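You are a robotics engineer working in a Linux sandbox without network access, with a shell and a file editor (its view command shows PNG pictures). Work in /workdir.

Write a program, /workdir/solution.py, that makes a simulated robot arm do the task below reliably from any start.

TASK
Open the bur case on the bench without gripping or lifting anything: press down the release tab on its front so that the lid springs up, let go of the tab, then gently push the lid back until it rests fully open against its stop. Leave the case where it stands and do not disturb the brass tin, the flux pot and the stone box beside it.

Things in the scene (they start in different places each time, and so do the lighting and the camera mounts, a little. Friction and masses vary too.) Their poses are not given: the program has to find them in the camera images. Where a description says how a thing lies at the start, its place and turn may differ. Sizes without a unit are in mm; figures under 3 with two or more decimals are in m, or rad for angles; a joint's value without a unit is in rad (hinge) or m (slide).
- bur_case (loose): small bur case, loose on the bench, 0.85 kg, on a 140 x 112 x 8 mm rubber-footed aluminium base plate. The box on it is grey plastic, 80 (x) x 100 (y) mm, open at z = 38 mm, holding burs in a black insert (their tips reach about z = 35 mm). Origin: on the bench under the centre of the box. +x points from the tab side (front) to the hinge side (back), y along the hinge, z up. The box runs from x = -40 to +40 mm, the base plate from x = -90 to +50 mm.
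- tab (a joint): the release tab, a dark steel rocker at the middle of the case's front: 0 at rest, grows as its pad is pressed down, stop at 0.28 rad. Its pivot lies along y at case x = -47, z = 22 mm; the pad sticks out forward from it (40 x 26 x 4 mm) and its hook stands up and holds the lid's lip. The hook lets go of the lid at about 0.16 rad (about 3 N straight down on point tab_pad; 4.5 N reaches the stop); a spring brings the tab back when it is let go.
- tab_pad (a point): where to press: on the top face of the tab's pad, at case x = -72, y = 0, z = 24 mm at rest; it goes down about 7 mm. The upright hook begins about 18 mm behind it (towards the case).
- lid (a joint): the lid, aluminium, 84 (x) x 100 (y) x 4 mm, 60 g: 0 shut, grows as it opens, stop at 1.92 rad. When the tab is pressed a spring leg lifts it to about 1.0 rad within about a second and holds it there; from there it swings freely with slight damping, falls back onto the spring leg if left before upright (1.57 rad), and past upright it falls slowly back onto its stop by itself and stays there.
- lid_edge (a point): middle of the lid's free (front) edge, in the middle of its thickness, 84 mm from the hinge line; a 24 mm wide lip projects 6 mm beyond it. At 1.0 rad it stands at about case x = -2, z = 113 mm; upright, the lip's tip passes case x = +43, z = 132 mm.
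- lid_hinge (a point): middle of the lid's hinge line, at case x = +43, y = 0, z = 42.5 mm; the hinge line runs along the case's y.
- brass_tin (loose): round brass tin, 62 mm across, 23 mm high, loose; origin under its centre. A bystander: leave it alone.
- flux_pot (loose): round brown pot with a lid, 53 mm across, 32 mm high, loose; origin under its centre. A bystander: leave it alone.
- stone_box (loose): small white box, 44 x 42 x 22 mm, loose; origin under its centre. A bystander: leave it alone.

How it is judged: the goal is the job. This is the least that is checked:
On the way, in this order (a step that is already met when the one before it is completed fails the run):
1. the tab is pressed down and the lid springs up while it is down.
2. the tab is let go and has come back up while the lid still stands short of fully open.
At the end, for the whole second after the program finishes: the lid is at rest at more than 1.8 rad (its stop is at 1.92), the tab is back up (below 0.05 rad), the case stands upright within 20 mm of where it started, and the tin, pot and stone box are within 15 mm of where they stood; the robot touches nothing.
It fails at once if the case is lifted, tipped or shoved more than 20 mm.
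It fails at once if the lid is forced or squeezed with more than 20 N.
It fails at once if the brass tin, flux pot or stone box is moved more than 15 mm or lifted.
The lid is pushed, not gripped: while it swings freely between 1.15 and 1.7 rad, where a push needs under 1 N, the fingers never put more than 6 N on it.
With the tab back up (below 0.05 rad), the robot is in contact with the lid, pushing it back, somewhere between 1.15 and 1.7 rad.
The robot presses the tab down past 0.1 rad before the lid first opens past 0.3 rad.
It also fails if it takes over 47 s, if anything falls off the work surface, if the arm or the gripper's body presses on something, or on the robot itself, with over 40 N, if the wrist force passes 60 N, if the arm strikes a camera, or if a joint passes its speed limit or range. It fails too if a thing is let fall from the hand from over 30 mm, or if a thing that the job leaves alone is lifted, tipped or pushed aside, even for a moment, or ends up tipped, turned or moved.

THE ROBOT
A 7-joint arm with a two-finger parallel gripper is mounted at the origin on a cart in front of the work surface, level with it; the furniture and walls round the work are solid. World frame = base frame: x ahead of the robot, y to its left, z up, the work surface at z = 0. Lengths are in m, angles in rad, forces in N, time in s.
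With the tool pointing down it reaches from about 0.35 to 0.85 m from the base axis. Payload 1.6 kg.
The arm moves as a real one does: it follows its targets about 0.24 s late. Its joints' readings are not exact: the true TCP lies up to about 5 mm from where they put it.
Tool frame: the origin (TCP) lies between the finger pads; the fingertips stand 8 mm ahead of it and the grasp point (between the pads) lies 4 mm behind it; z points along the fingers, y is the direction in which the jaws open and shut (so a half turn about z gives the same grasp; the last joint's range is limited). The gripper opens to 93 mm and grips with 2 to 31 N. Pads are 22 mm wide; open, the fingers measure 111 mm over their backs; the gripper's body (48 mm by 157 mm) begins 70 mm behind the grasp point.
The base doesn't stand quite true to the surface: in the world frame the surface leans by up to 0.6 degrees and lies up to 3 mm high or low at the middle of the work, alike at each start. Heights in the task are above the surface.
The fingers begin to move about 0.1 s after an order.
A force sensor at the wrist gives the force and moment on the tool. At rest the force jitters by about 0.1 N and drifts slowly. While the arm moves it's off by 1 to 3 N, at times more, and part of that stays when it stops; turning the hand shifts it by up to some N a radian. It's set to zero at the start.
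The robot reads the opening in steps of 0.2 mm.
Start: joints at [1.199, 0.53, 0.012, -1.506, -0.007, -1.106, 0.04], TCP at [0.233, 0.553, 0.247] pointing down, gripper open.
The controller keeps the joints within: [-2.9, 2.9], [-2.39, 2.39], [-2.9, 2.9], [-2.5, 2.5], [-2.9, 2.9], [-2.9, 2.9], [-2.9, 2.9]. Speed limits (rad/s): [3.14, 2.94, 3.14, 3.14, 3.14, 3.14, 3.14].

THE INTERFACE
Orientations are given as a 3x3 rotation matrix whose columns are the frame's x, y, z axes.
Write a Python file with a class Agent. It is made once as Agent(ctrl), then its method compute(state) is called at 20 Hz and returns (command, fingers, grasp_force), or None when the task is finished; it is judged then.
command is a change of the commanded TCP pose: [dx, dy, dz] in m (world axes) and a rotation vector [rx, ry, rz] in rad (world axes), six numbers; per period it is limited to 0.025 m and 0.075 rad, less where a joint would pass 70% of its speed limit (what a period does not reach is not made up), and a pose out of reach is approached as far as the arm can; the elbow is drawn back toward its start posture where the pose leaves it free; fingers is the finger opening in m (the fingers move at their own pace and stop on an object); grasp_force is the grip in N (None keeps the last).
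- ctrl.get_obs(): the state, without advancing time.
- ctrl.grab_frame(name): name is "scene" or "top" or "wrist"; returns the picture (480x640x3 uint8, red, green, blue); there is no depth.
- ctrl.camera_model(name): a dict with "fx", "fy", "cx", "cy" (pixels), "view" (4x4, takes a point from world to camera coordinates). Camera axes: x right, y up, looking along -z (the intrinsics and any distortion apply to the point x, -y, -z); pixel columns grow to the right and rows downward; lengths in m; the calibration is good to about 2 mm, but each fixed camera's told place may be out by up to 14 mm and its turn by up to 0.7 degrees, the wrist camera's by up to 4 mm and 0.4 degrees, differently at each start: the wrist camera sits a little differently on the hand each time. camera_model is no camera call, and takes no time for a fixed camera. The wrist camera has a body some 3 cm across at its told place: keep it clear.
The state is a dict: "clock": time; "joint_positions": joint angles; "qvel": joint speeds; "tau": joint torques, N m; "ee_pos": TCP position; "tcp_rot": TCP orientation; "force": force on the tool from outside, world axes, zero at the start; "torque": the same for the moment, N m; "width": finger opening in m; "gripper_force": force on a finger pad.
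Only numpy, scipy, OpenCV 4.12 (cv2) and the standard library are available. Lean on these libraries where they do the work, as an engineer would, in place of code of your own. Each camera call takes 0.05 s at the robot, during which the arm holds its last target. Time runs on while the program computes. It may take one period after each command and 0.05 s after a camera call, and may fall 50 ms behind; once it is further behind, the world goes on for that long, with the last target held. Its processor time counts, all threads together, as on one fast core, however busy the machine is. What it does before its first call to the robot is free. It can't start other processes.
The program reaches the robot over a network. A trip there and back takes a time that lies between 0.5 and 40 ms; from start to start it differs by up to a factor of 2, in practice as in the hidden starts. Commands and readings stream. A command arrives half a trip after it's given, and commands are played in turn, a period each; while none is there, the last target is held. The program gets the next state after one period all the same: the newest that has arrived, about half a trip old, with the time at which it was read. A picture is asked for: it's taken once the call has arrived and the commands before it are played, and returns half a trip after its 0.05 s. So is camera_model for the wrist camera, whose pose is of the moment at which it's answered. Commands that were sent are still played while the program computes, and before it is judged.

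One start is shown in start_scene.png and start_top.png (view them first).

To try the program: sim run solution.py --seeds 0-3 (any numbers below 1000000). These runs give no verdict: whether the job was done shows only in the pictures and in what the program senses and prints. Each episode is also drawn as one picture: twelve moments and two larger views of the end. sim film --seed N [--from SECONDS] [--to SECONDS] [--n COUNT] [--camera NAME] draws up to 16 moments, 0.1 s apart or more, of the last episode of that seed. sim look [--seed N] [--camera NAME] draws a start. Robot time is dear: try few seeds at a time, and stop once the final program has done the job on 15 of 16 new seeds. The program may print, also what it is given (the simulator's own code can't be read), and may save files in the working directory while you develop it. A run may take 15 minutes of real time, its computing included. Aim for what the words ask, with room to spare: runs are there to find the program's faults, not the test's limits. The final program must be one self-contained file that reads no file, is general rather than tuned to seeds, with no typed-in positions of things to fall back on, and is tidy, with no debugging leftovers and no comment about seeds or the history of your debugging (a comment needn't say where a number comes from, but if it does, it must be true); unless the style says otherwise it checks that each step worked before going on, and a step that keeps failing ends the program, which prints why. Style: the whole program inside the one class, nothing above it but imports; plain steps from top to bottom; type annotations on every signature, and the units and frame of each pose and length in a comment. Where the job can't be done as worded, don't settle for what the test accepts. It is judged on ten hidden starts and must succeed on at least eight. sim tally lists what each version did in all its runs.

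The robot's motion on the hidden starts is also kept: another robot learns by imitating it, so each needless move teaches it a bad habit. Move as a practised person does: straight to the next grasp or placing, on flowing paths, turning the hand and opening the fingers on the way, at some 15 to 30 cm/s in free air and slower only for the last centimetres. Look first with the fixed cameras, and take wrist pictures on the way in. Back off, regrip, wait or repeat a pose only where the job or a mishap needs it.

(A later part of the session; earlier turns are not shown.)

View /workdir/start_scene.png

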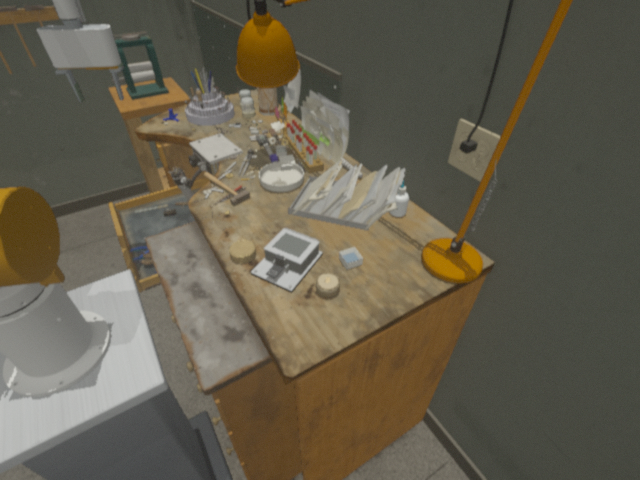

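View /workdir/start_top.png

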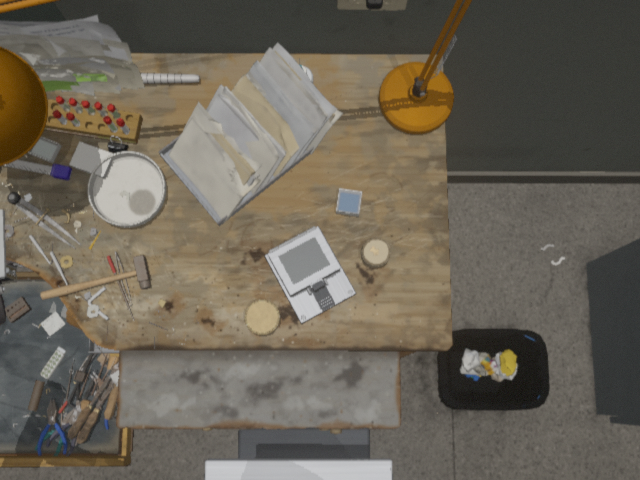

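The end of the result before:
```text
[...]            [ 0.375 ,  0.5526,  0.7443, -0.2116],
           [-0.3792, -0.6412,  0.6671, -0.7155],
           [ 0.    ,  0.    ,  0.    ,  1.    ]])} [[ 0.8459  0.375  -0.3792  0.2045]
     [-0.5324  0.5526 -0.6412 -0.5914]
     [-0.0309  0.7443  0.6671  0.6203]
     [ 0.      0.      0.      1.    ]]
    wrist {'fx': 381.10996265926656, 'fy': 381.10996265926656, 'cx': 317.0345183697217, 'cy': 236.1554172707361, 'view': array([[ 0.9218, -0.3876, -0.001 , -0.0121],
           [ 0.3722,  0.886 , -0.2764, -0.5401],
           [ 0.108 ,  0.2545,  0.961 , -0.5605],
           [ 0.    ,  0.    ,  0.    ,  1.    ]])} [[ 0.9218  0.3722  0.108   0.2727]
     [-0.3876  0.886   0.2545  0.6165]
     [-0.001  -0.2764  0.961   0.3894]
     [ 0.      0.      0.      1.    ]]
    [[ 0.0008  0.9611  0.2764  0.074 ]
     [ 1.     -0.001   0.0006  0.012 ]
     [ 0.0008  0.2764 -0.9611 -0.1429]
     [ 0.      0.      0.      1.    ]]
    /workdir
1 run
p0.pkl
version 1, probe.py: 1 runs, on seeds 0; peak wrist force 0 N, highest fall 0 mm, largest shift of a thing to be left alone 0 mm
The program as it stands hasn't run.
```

```bash
cd /workdir; for s in $(seq 6 29); do sim look --seed $s --camera top >/dev/null; done; python3 -c "
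import cv2,numpy as np
ids=list(range(1,7))+list(range(9,33))
im=[cv2.imread(f'pics/look_{i}.png')[90:370,180:480] for i in ids]
cv2.imwrite('m.png',np.vstack([np.hstack(im[i:i+6]) for i in range(0,30,6)]))
a=cv2.imread('start_top.png')[215:335,250:370]; b=cv2.imread('start_scene.png')[215:305,240:330]
c=cv2.imread('pics/look_1.png')[170:290,305:425]
cv2.imwrite('m2.png',np.hstack([cv2.resize(x,(600,600),interpolation=cv2.INTER_CUBIC) for x in (a,b,c)]))
"
```

View /workdir/m.png

View /workdir/m2.png

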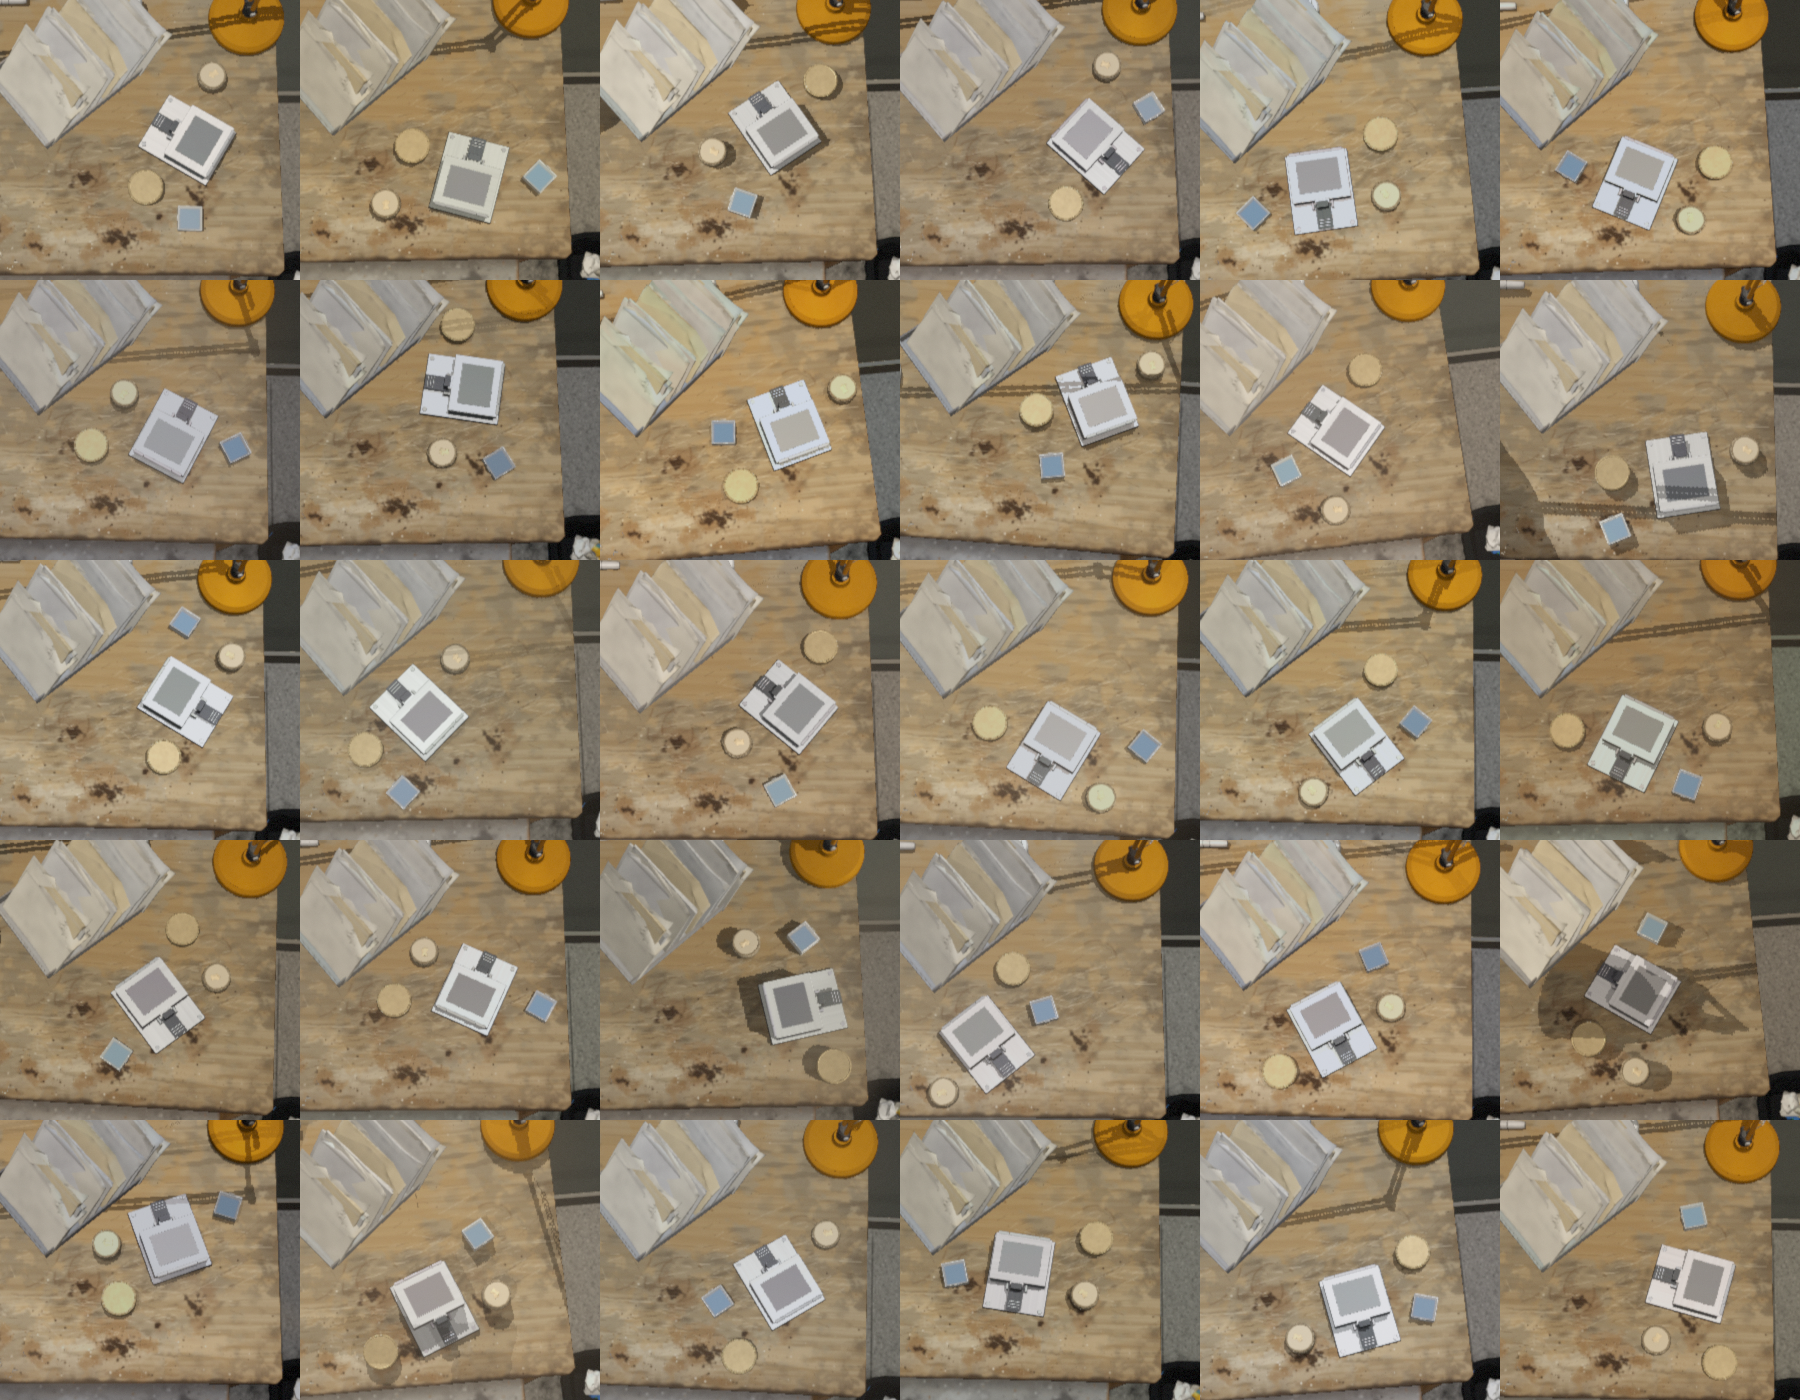

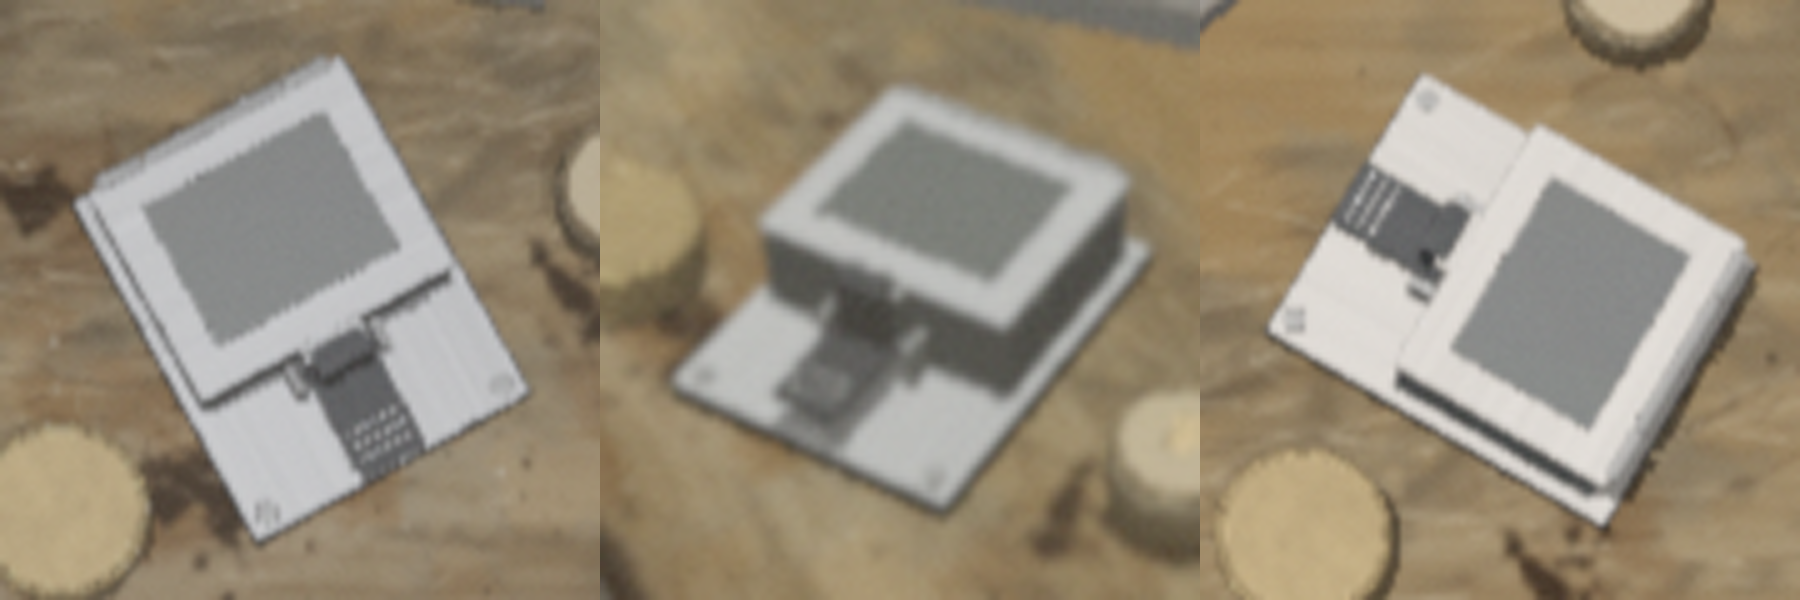

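```bash
cd /workdir; cat > det.py <<'E'
import cv2,numpy as np,pickle,time
P=pickle.load(open('d/p0.pkl','rb'))
def proj(m,p):
    c=p@m['view'][:3,:3].T+m['view'][:3,3]
    return np.stack([m['cx']+m['fx']*c[...,0]/-c[...,2], m['cy']+m['fy']*c[...,1]/c[...,2]],-1)
def ray(m,u,v):
    T=np.linalg.inv(m['view']); d=T[:3,:3]@np.array([(u-m['cx'])/m['fx'],-(v-m['cy'])/m['fy'],-1]); return T[:3,3],d/np.linalg.norm(d)
def find(im,m):
    cell=.003
    xs=np.arange(.3,.9,cell); ys=np.arange(-.5,.5,cell)
    g=np.stack(np.broadcast_arrays(xs[None,:],ys[:,None],.025),-1)
    uv=proj(m,g).astype(np.float32)
    L=np.log(cv2.remap(cv2.GaussianBlur(im,(0,0),.7),uv,None,cv2.INTER_LINEAR).astype(np.float32)+8)
    F=np.dstack([L.mean(2),2*(L[...,2]-L[...,0])])
    t=np.arange(-36,37)*cell
    best=[]
    for yaw in np.radians(np.arange(0,360,6)):
        c,s=np.cos(yaw),np.sin(yaw)
        x=c*t[None,:]+s*t[:,None]-.02; y=np.abs(-s*t[None,:]+c*t[:,None])
        T=np.zeros((len(t),len(t),2),np.float32)
        T[(x>-.09)&(x<.05)&(y<.056)]=(.5,1)
        T[(x>-.028)&(x<.03)&(y<.037)]=(.05,1)
        T[(x>-.088)&(x<-.044)&(y<.013)]=(-.6,1)
        T=cv2.GaussianBlur(T,(0,0),.8)
        r=cv2.matchTemplate(F,T,cv2.TM_CCOEFF_NORMED)
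        _,v,_,(i,j)=cv2.minMaxLoc(r)
        best.append((v,xs[i+36]+.02*c,ys[j+36]+.02*s,yaw))
    best=np.array(best); b=best[best[:,0].argmax()]
    far=np.hypot(best[:,1]-b[1],best[:,2]-b[2])>.12
    flip=np.abs(np.angle(np.exp(1j*(best[:,3]-b[3]))))>.6
    return b,best[far,0].max(initial=0),best[flip,0].max()
if __name__=='__main__':
    m=P['top'][1]; tiles=[]
    for k,i in enumerate(list(range(1,7))+list(range(9,33))):
        im=cv2.imread(f'pics/look_{i}.png'); t0=time.time()
        b,f,fl=find(im[...,::-1].copy(),m); print(k,b.round(3),round(f,2),round(fl,2),round(time.time()-t0,2))
    def tri(a,b):
        A=0;B=0
        for o,d in (ray(P['top'][1],*a),ray(P['scene'][1],*b)):
            M=np.eye(3)-np.outer(d,d);A=A+M;B=B+M@o
        return np.linalg.solve(A,B).round(3)
    print('lamp rim',tri((0,136),(263,66)),'paper',tri((286,55),(405,165)),tri((350,125),(408,170)),tri((228,236),(297,205)),'lampbase',tri((428,100),(461,232)))
    cv2.imwrite('m2.png',np.hstack([cv2.resize(P[n][0][...,::-1],None,fx=1.5,fy=1.5) for n in ('top','scene')]))
E
python3 det.py
```

View /workdir/m2.png

```text
0 [ 0.892  0.569 -0.121  4.189] 0.0 0.83 0.25
1 [ 0.885  0.491 -0.065  2.827] 0.0 0.84 0.29
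2 [ 0.842  0.584 -0.095  3.77 ] 0.0 0.81 0.28
3 [ 0.822  0.577 -0.104  0.838] 0.0 0.77 0.26
4 [0.849 0.509 0.015 0.105] 0.0 0.81 0.27
5 [ 0.833  0.519 -0.022  5.864] 0.0 0.79 0.25
6 [ 0.817  0.532 -0.07   2.618] 0.0 0.78 0.24
7 [ 0.871  0.634 -0.082  4.608] 0.0 0.81 0.24
8 [ 0.856  0.548 -0.113  3.456] 0.0 0.82 0.25
9 [ 0.786  0.593 -0.128  3.456] 0.0 0.75 0.24
10 [ 0.798  0.546 -0.03   4.084] 0.0 0.75 0.25
11 [ 0.841  0.46  -0.097  3.246] 0.0 0.78 0.25
12 [ 0.878  0.583 -0.084  1.047] 0.0 0.82 0.28
13 [8.450e-01 5.420e-01 1.000e-03 3.979e+00] 0.0 0.8 0.26
14 [ 0.901  0.551 -0.122  3.979] 0.0 0.85 0.26
15 [ 0.884  0.506 -0.054  5.76 ] 0.0 0.84 0.25
16 [ 0.814  0.511 -0.035  0.628] 0.0 0.76 0.25
17 [ 0.783  0.519 -0.016  5.864] 0.0 0.73 0.25
18 [ 0.809  0.55  -0.038  0.628] 0.0 0.76 0.23
19 [ 0.849  0.54  -0.072  2.723] 0.0 0.81 0.24
20 [ 0.793  0.524 -0.111  1.78 ] 0.0 0.75 0.25
21 [0.753 0.481 0.085 0.628] 0.0 0.7 0.25
22 [0.862 0.506 0.005 0.524] 0.0 0.82 0.24
23 [ 0.787  0.551 -0.025  4.189] 0.0 0.74 0.24
24 [ 0.764  0.596 -0.08   3.456] 0.0 0.73 0.25
25 [ 0.838  0.51  -0.003  0.419] 0.0 0.78 0.26
26 [ 0.834  0.52  -0.099  3.665] 0.0 0.78 0.24
27 [0.805 0.572 0.009 6.074] 0.0 0.77 0.25
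28 [ 0.821  0.505 -0.047  0.314] 0.0 0.77 0.25
29 [ 0.874  0.528 -0.129  4.398] 0.0 0.81 0.25
lamp rim [0.653 0.443 0.285] paper [0.87  0.041 0.079] [ 0.729 -0.078  0.167] [0.567 0.143 0.003] lampbase [ 0.806 -0.217  0.046]
```

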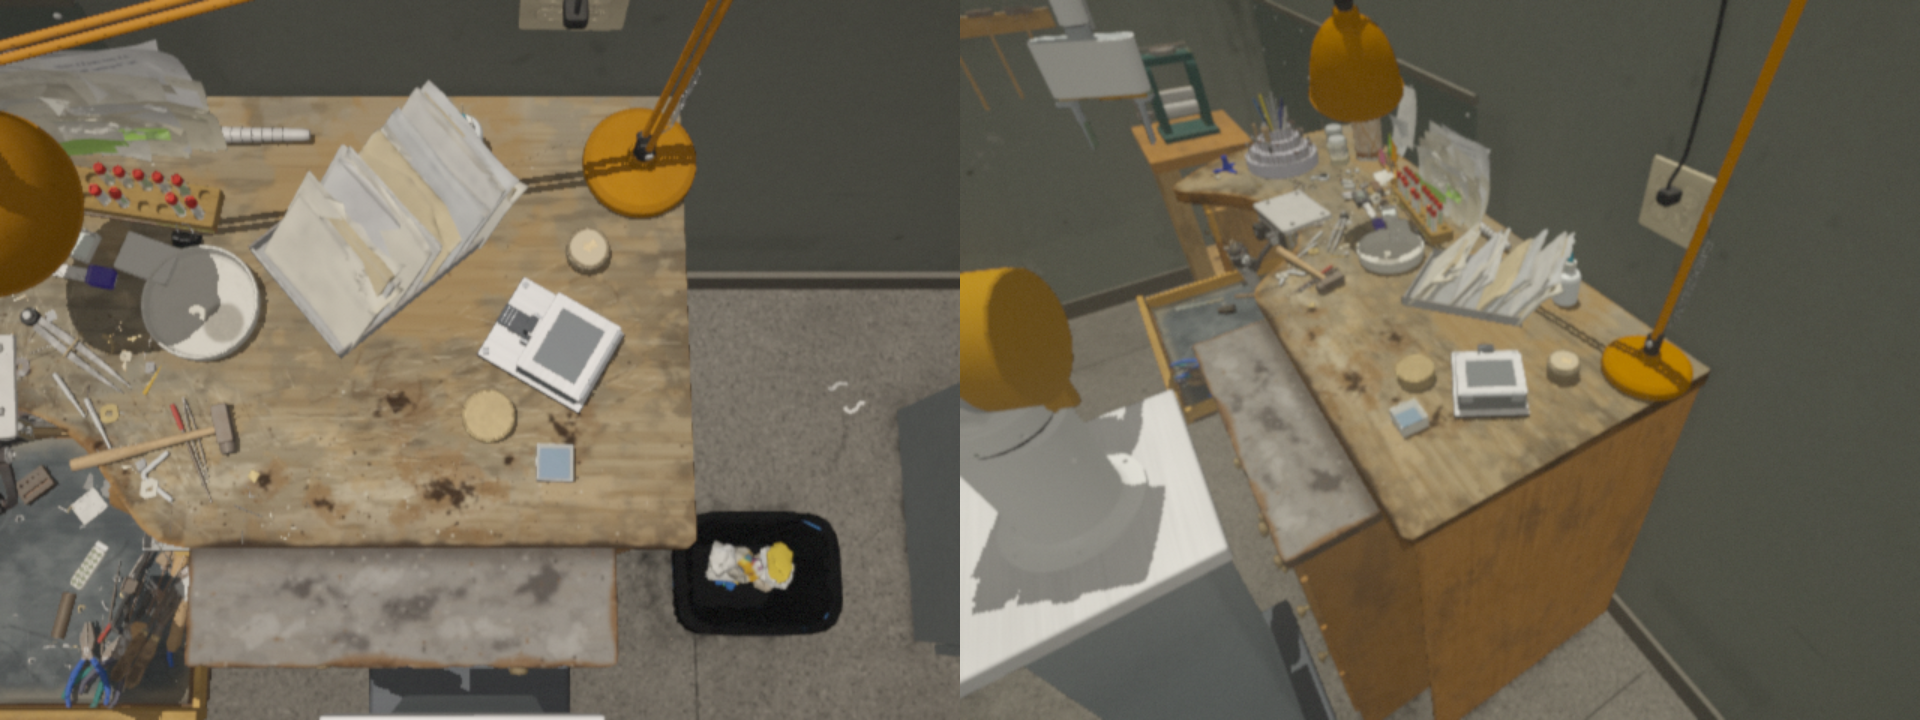

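```bash
cd /workdir; cat > explore.py <<'E'
import numpy as np, cv2, pickle, time
from scipy.spatial.transform import Rotation as Ro
from scipy.interpolate import CubicHermiteSpline
E
sed -n '/^def proj/,/^if __name__/p' det.py | sed '$d' >> explore.py
cat >> explore.py <<'E'
class Agent:
    def __init__(s, ctrl):
        s.c=ctrl; s.g=s.run(); s.log=[]; s.pics=[]; s.w=.093
    def compute(s, st):
        s.st=st; r=next(s.g,None)
        s.log.append((st,s.p.copy()))
        if r is None: pickle.dump((s.log,s.pics),open('/workdir/d/ex.pkl','wb'))
        return r
    def pic(s,n='wrist',model=True):
        t0=s.st['clock']; im=s.c.grab_frame(n); o=s.c.get_obs()
        m=s.c.camera_model(n) if model else None; o2=s.c.get_obs()
        print(len(s.pics),n,t0,o['clock'],o2['clock'])
        s.pics.append((n,im,m,s.st,o,o2))
    def go(s,g,T,pics=()):
        n=int(T*20); sp=CubicHermiteSpline([0,n],[s.p,g],np.zeros((2,4)))
        for i in range(1,n+1):
            d=sp(i)-s.p; s.p=sp(i)
            yield [d[0],d[1],d[2],0,0,d[3]],s.w,10
            if i in pics: s.pic(model=False)
    def wait(s,n):
        for i in range(n): yield [0]*6,s.w,10
    def run(s):
        R=s.st['tcp_rot']; s.p=np.r_[s.st['ee_pos'],np.arctan2(R[1,0],R[0,0])]
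        s.pic('top'); s.pic('scene'); s.pic()
        b,_,_=find(s.pics[0][1],s.pics[0][2]); print(b)
        u=np.array([np.cos(b[3]),np.sin(b[3])]); t=b[1:3]-.076*u
        yaw=b[3]-np.pi
        s.w=0
        yield from s.go(np.r_[t,.22,yaw],3.5,(45,55))
        yield from s.wait(12); s.pic(); s.pic('scene')
        yield from s.go(np.r_[t,.14,yaw],.8,(10,))
        yield from s.wait(12); s.pic()
        yield from s.go(np.r_[t,.10,yaw],.6)
        yield from s.wait(12); s.pic(); s.pic('scene'); s.pic('top')
        yield from s.go(np.r_[t+.03*u,.20,yaw],.8)
        yield from s.go(np.r_[t,.20,yaw-np.pi],3.4,(35,))
        yield from s.wait(12); s.pic()
        yield from s.go(np.r_[t,.14,yaw-np.pi],.6)
        yield from s.wait(12); s.pic()
        yield from s.go(np.r_[t,.085,yaw-np.pi],.6)
        yield from s.wait(12); s.pic(); s.pic('scene')
E
sim run explore.py --seeds 2; python3 -c "
import pickle,cv2,numpy as np
log,pics=pickle.load(open('d/ex.pkl','rb'))
im=[cv2.putText(p[1][...,::-1].copy(),str(i),(10,30),0,1,(0,0,255),2) for i,p in enumerate(pics)][3:]
im+=[im[0]*0]*(15-len(im))
cv2.imwrite('m.png',np.vstack([np.hstack(im[i:i+3]) for i in range(0,9,3)]))
cv2.imwrite('m2.png',np.vstack([np.hstack(im[i:i+3]) for i in range(9,15,3)]))
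"
```

View /workdir/m.png

View /workdir/m2.png

```text
seed 2: ran (16.64 s, 0.26 s of it while the program computed)
  peaks (forces smoothed over 0.04 s; joint_speed as a share of its limit): {'wrist_N': 0.62, 'joint_speed': 0.4}
  printed:
    0 top 0.0 0.0583 0.0583
    1 scene 0.0 0.125 0.125
    2 wrist 0.0 0.1833 0.2
    [ 0.85640997  0.57067949 -0.105       3.66519143]
    3 wrist 2.7083 2.7667 2.7667
    4 wrist 3.2667 3.3333 3.3333
    5 wrist 4.6833 4.75 4.7667
    6 scene 4.6833 4.825 4.825
    7 wrist 5.325 5.3917 5.3917
    8 wrist 6.2917 6.3583 6.3667
    9 wrist 7.5667 7.6333 7.6417
    10 scene 7.5667 7.7083 7.7083
    11 top 7.5667 7.7667 7.7667
    12 wrist 10.3167 10.3833 10.3833
    13 wrist 12.6333 12.7 12.7167
    14 wrist 13.9167 13.9833 14.0
    15 wrist 15.2 15.2667 15.275
    16 scene 15.2 15.3417 15.3417
seed 2 drawn, picture: /workdir/pics/film_2_2.png
1 run
```

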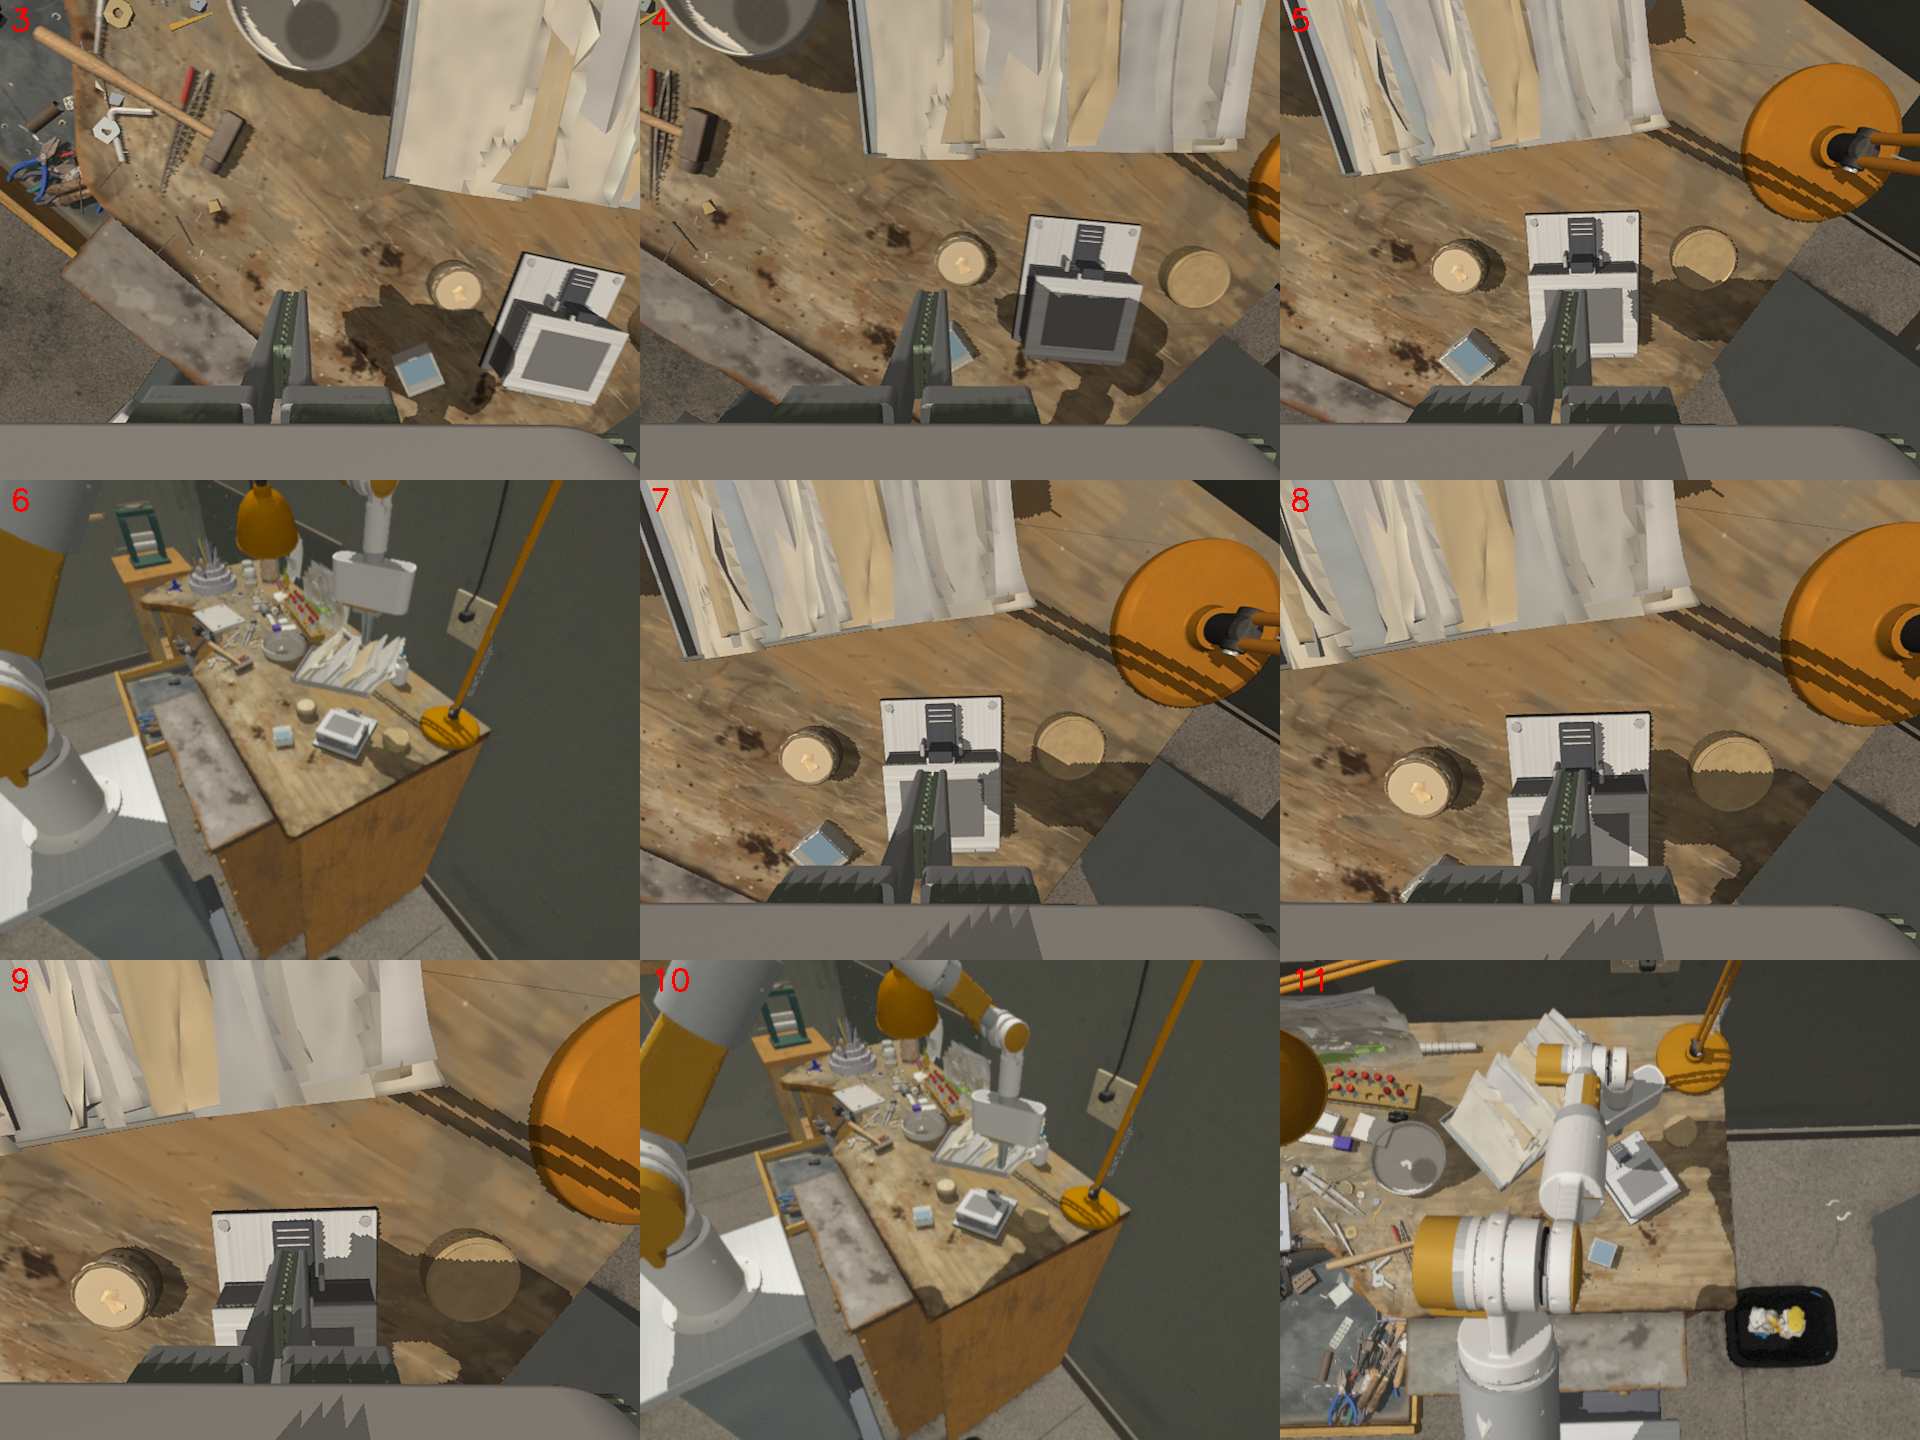

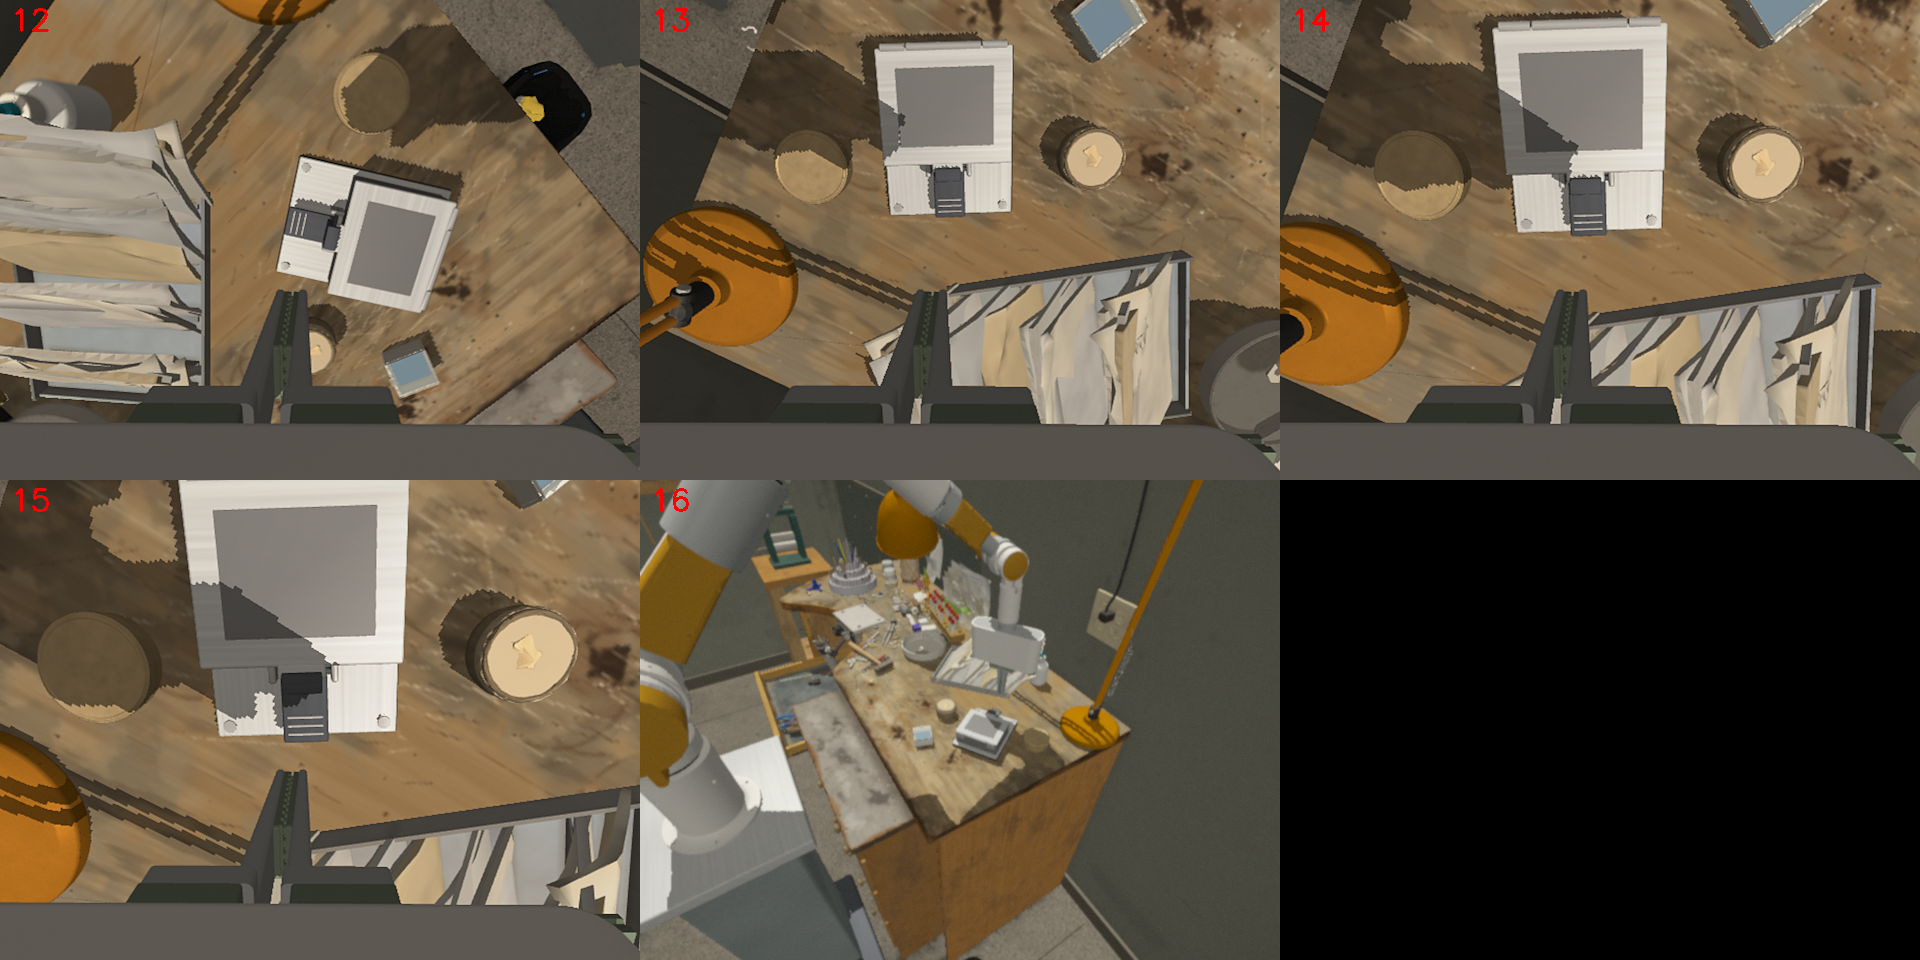

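```bash
cd /workdir; cat > fit.py <<'E'
import cv2,numpy as np,pickle,time
from scipy.optimize import least_squares
from scipy.ndimage import map_coordinates
from det import proj,ray
np.set_printoptions(precision=4,suppress=True,linewidth=150)
log,pics=pickle.load(open('d/ex.pkl','rb'))
def T(st):
    t=np.eye(4);t[:3,:3]=st['tcp_rot'];t[:3,3]=st['ee_pos'];return t
HE=pics[2][2]['view']@T(pics[2][4])
def cam(st): return dict(pics[2][2],view=HE@np.linalg.inv(T(st)))
def W(p,q):
    c,s=np.cos(p[3]),np.sin(p[3]); return q@np.array([[c,s,0],[-s,c,0],[0,0,1]])+p[:3]
if __name__=='__main__':
    for i in (5,9,13,15): print((pics[i][2]['view']@T(pics[i][4])-HE)[:3,3])
    print(proj(cam(pics[5][4]),(T(pics[5][4])@[.011,0,.008,1])[:3]))
    # plate corners give the pose
    m=pics[15][2]; uv=np.array([[219,256],[394,252],[199,186.5],[402,182]])
    q=np.array([[-90,56,8],[-90,-56,8],[-41,50,44.5],[-41,-50,44.5]])*1e-3
    r=least_squares(lambda p:(proj(m,W(p,q))-uv).ravel(),[.57,-.1,0,3.66]);p=r.x;print(p,r.fun)
    out=[]
    for i,z in ((14,.0445),(15,.024),(8,.024)):
        xs=np.arange(-100,60,.25)/1e3;ys=np.arange(-70,70,.25)/1e3
        g=np.stack(np.broadcast_arrays(xs[None],ys[:,None],z),-1)
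        o=cv2.remap(pics[i][1][...,::-1].copy(),proj(pics[i][2],W(p,g)).astype('f4'),None,1)
        for k in range(0,640,40): cv2.line(o,(k,0),(k,559),(0,0,255) if k==400 else (0,200,0));cv2.line(o,(0,k),(639,k),(0,0,255) if k==280 else (0,200,0))
        out.append(o)
    cv2.imwrite('m.png',np.hstack(out))
    def tri(*a):
        A=0;B=0
        for i,u,v in a:
            o,d=ray(pics[i][2],u,v);M=np.eye(3)-np.outer(d,d);A=A+M;B=B+M@o
        return np.linalg.solve(A,B)
    print('paper',tri((5,388,127),(9,444,122),(13,224,341)))
    t=np.array([l[0]['clock'] for l in log]);e=np.array([l[0]['ee_pos'] for l in log]);c=np.array([l[1] for l in log]);f=np.array([l[0]['force'] for l in log])
    for k in list(range(36,60,2))+list(range(76,130)): print(round(t[k],3),c[k,:3],e[k],f[k].round(2))
E
python3 fit.py
```

View /workdir/m.png

```text
[-0.  0.  0.]
[-0.  0.  0.]
[-0. -0.  0.]
[-0. -0.  0.]
[289.0604 280.4192]
[ 0.5597 -0.1084 -0.0062  3.6909] [-2.2636  0.0101  1.4986 -0.1563  1.591   0.2883 -0.9821 -0.1707]
paper [ 0.7303 -0.0792  0.099 ]
2.258 [0.452  0.2164 0.2321] [0.4038 0.2926 0.2359] [-0.13 -0.09  0.09]
2.358 [0.4691 0.1901 0.231 ] [0.4208 0.2663 0.2352] [-0.07  0.56 -0.  ]
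2.458 [0.4861 0.164  0.2299] [0.4371 0.2395 0.2337] [-0.9  -0.82 -0.64]
2.558 [0.5027 0.1385 0.2288] [0.4544 0.2133 0.2325] [ 0.1  -0.22  0.88]
2.658 [0.5188 0.1137 0.2277] [0.4714 0.1872 0.2314] [-1.08  0.22 -0.91]
2.817 [0.5344 0.0898 0.2267] [0.4976 0.1467 0.2296] [-1.11 -1.22 -1.23]
2.917 [0.5493 0.0669 0.2257] [0.5104 0.126  0.2284] [-0.43  0.47 -0.18]
3.017 [0.5634 0.0452 0.2248] [0.5227 0.1066 0.2278] [ 0.03 -0.31 -0.03]
3.117 [0.5766 0.0249 0.2239] [0.5366 0.0851 0.2273] [0.25 0.31 0.01]
3.217 [0.5888 0.0062 0.2231] [0.5506 0.0635 0.2263] [-0.02 -1.48 -0.42]
3.383 [ 0.5999 -0.0108  0.2224] [0.5727 0.0293 0.2246] [-0.01 -0.75  0.46]
3.483 [ 0.6097 -0.0259  0.2218] [0.5821 0.014  0.2234] [-0.38 -0.04  0.01]
4.383 [ 0.6365 -0.067   0.22  ] [ 0.6358 -0.0657  0.2201] [ 0.25 -0.19  0.17]
4.433 [ 0.6365 -0.067   0.22  ] [ 0.636 -0.066  0.22 ] [ 0.32 -0.08  0.19]
4.483 [ 0.6365 -0.067   0.22  ] [ 0.6362 -0.0661  0.2198] [0.15 0.09 0.32]
4.533 [ 0.6365 -0.067   0.22  ] [ 0.6364 -0.0663  0.2197] [0.05 0.14 0.31]
4.583 [ 0.6365 -0.067   0.22  ] [ 0.6366 -0.0664  0.2198] [0.2  0.14 0.43]
4.633 [ 0.6365 -0.067   0.22  ] [ 0.6368 -0.0665  0.22  ] [0.21 0.01 0.31]
4.683 [ 0.6365 -0.067   0.2191] [ 0.637  -0.0667  0.2202] [ 0.16 -0.23  0.43]
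4.875 [ 0.6365 -0.067   0.2166] [ 0.6367 -0.0668  0.2203] [ 0.46 -0.26  0.16]
4.925 [ 0.6365 -0.067   0.2126] [ 0.6367 -0.0669  0.2202] [ 0.18 -0.19  0.23]
4.975 [ 0.6365 -0.067   0.2075] [ 0.6367 -0.067   0.2201] [ 0.09 -0.24  0.04]
5.025 [ 0.6365 -0.067   0.2014] [ 0.6368 -0.0671  0.2197] [ 0.31 -0.19  0.04]
5.075 [ 0.6365 -0.067   0.1947] [ 0.6369 -0.0671  0.2188] [ 0.2  -0.06  0.15]
5.125 [ 0.6365 -0.067   0.1875] [ 0.6371 -0.0671  0.217 ] [ 0.12 -0.7   0.18]
5.175 [ 0.6365 -0.067   0.18  ] [ 0.6371 -0.067   0.2139] [-0.07 -0.43  0.12]
5.225 [ 0.6365 -0.067   0.1725] [ 0.6371 -0.067   0.2095] [ 0.04 -0.24 -0.07]
5.275 [ 0.6365 -0.067   0.1653] [ 0.637  -0.067   0.2041] [ 0.32 -0.02  0.56]
5.325 [ 0.6365 -0.067   0.1586] [ 0.6369 -0.067   0.1978] [ 0.4   0.05 -0.11]
5.442 [ 0.6365 -0.067   0.1525] [ 0.6364 -0.067   0.1817] [-0.42  0.16 -0.01]
5.492 [ 0.6365 -0.067   0.1474] [ 0.636  -0.0669  0.1756] [-0.63  0.09 -0.36]
5.542 [ 0.6365 -0.067   0.1434] [ 0.6361 -0.0669  0.1705] [-0.99 -0.17  0.26]
5.592 [ 0.6365 -0.067   0.1409] [ 0.6364 -0.067   0.166 ] [-0.65  0.64  0.18]
5.642 [ 0.6365 -0.067   0.14  ] [ 0.6367 -0.0671  0.1614] [0.06 0.4  0.04]
5.692 [ 0.6365 -0.067   0.14  ] [ 0.6367 -0.0671  0.1567] [ 0.43 -0.04 -0.24]
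5.742 [ 0.6365 -0.067   0.14  ] [ 0.6366 -0.067   0.1522] [ 0.48 -0.59  0.14]
5.792 [ 0.6365 -0.067   0.14  ] [ 0.6364 -0.067   0.1482] [ 0.08  0.23 -0.45]
5.842 [ 0.6365 -0.067   0.14  ] [ 0.6362 -0.0669  0.1451] [-0.2  -0.19  0.15]
5.892 [ 0.6365 -0.067   0.14  ] [ 0.6362 -0.0669  0.1431] [ 0.09 -0.59 -0.05]
5.942 [ 0.6365 -0.067   0.14  ] [ 0.6363 -0.067   0.142 ] [-0.36 -0.13 -0.12]
5.992 [ 0.6365 -0.067   0.14  ] [ 0.6365 -0.067   0.1415] [-0.15 -0.06  0.01]
6.042 [ 0.6365 -0.067   0.14  ] [ 0.6367 -0.067   0.1412] [-0.    0.16  0.07]
6.092 [ 0.6365 -0.067   0.14  ] [ 0.6368 -0.0671  0.141 ] [-0.26  0.08  0.03]
6.142 [ 0.6365 -0.067   0.14  ] [ 0.6367 -0.067   0.1407] [-0.19 -0.03  0.03]
6.192 [ 0.6365 -0.067   0.14  ] [ 0.6367 -0.067   0.1405] [-0.16  0.01  0.15]
6.242 [ 0.6365 -0.067   0.14  ] [ 0.6367 -0.067   0.1402] [-0.02 -0.17  0.05]
6.292 [ 0.6365 -0.067   0.1392] [ 0.6366 -0.067   0.14  ] [ 0.06 -0.17  0.08]
6.417 [ 0.6365 -0.067   0.137 ] [ 0.6366 -0.067   0.1398] [ 0.25 -0.35 -0.06]
6.467 [ 0.6365 -0.067   0.1338] [ 0.6366 -0.067   0.1399] [ 0.12 -0.24  0.05]
6.517 [ 0.6365 -0.067   0.1296] [ 0.6366 -0.067   0.1399] [-0.09 -0.41  0.07]
6.567 [ 0.6365 -0.067   0.125 ] [ 0.6368 -0.067   0.1397] [ 0.15 -0.22 -0.04]
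6.617 [ 0.6365 -0.067   0.12  ] [ 0.637  -0.0671  0.1391] [-0.2  -0.6   0.04]
6.667 [ 0.6365 -0.067   0.115 ] [ 0.6372 -0.0671  0.1377] [-0.37 -0.52 -0.  ]
6.717 [ 0.6365 -0.067   0.1104] [ 0.6372 -0.0671  0.1352] [ 0.8   0.15 -0.46]
6.767 [ 0.6365 -0.067   0.1063] [ 0.6371 -0.067   0.1317] [1.   0.15 0.05]
6.817 [ 0.6365 -0.067   0.103 ] [ 0.637  -0.067   0.1274] [1.17 0.24 0.72]
6.867 [ 0.6365 -0.067   0.1008] [ 0.6367 -0.067   0.1227] [ 0.37 -0.01  0.81]
6.917 [ 0.6365 -0.067   0.1   ] [ 0.6365 -0.067   0.1179] [-0.12 -0.41  0.74]
6.967 [ 0.6365 -0.067   0.1   ] [ 0.6363 -0.067   0.1134] [ 0.09 -0.34 -0.03]
7.017 [ 0.6365 -0.067   0.1   ] [ 0.6362 -0.067   0.1093] [ 0.31 -0.3  -0.06]
7.067 [ 0.6365 -0.067   0.1   ] [ 0.636  -0.067   0.1061] [-0.19 -0.13 -0.32]
7.117 [ 0.6365 -0.067   0.1   ] [ 0.636  -0.067   0.1037] [ 0.37 -0.08 -0.07]
7.167 [ 0.6365 -0.067   0.1   ] [ 0.6361 -0.067   0.1023] [ 0.18 -0.08 -0.07]
7.217 [ 0.6365 -0.067   0.1   ] [ 0.6363 -0.067   0.1015] [-0.22  0.05  0.03]
7.267 [ 0.6365 -0.067   0.1   ] [ 0.6365 -0.067   0.1012] [-0.37 -0.22  0.32]
7.317 [ 0.6365 -0.067   0.1   ] [ 0.6367 -0.067   0.1011] [-0.73 -0.25  0.03]
```

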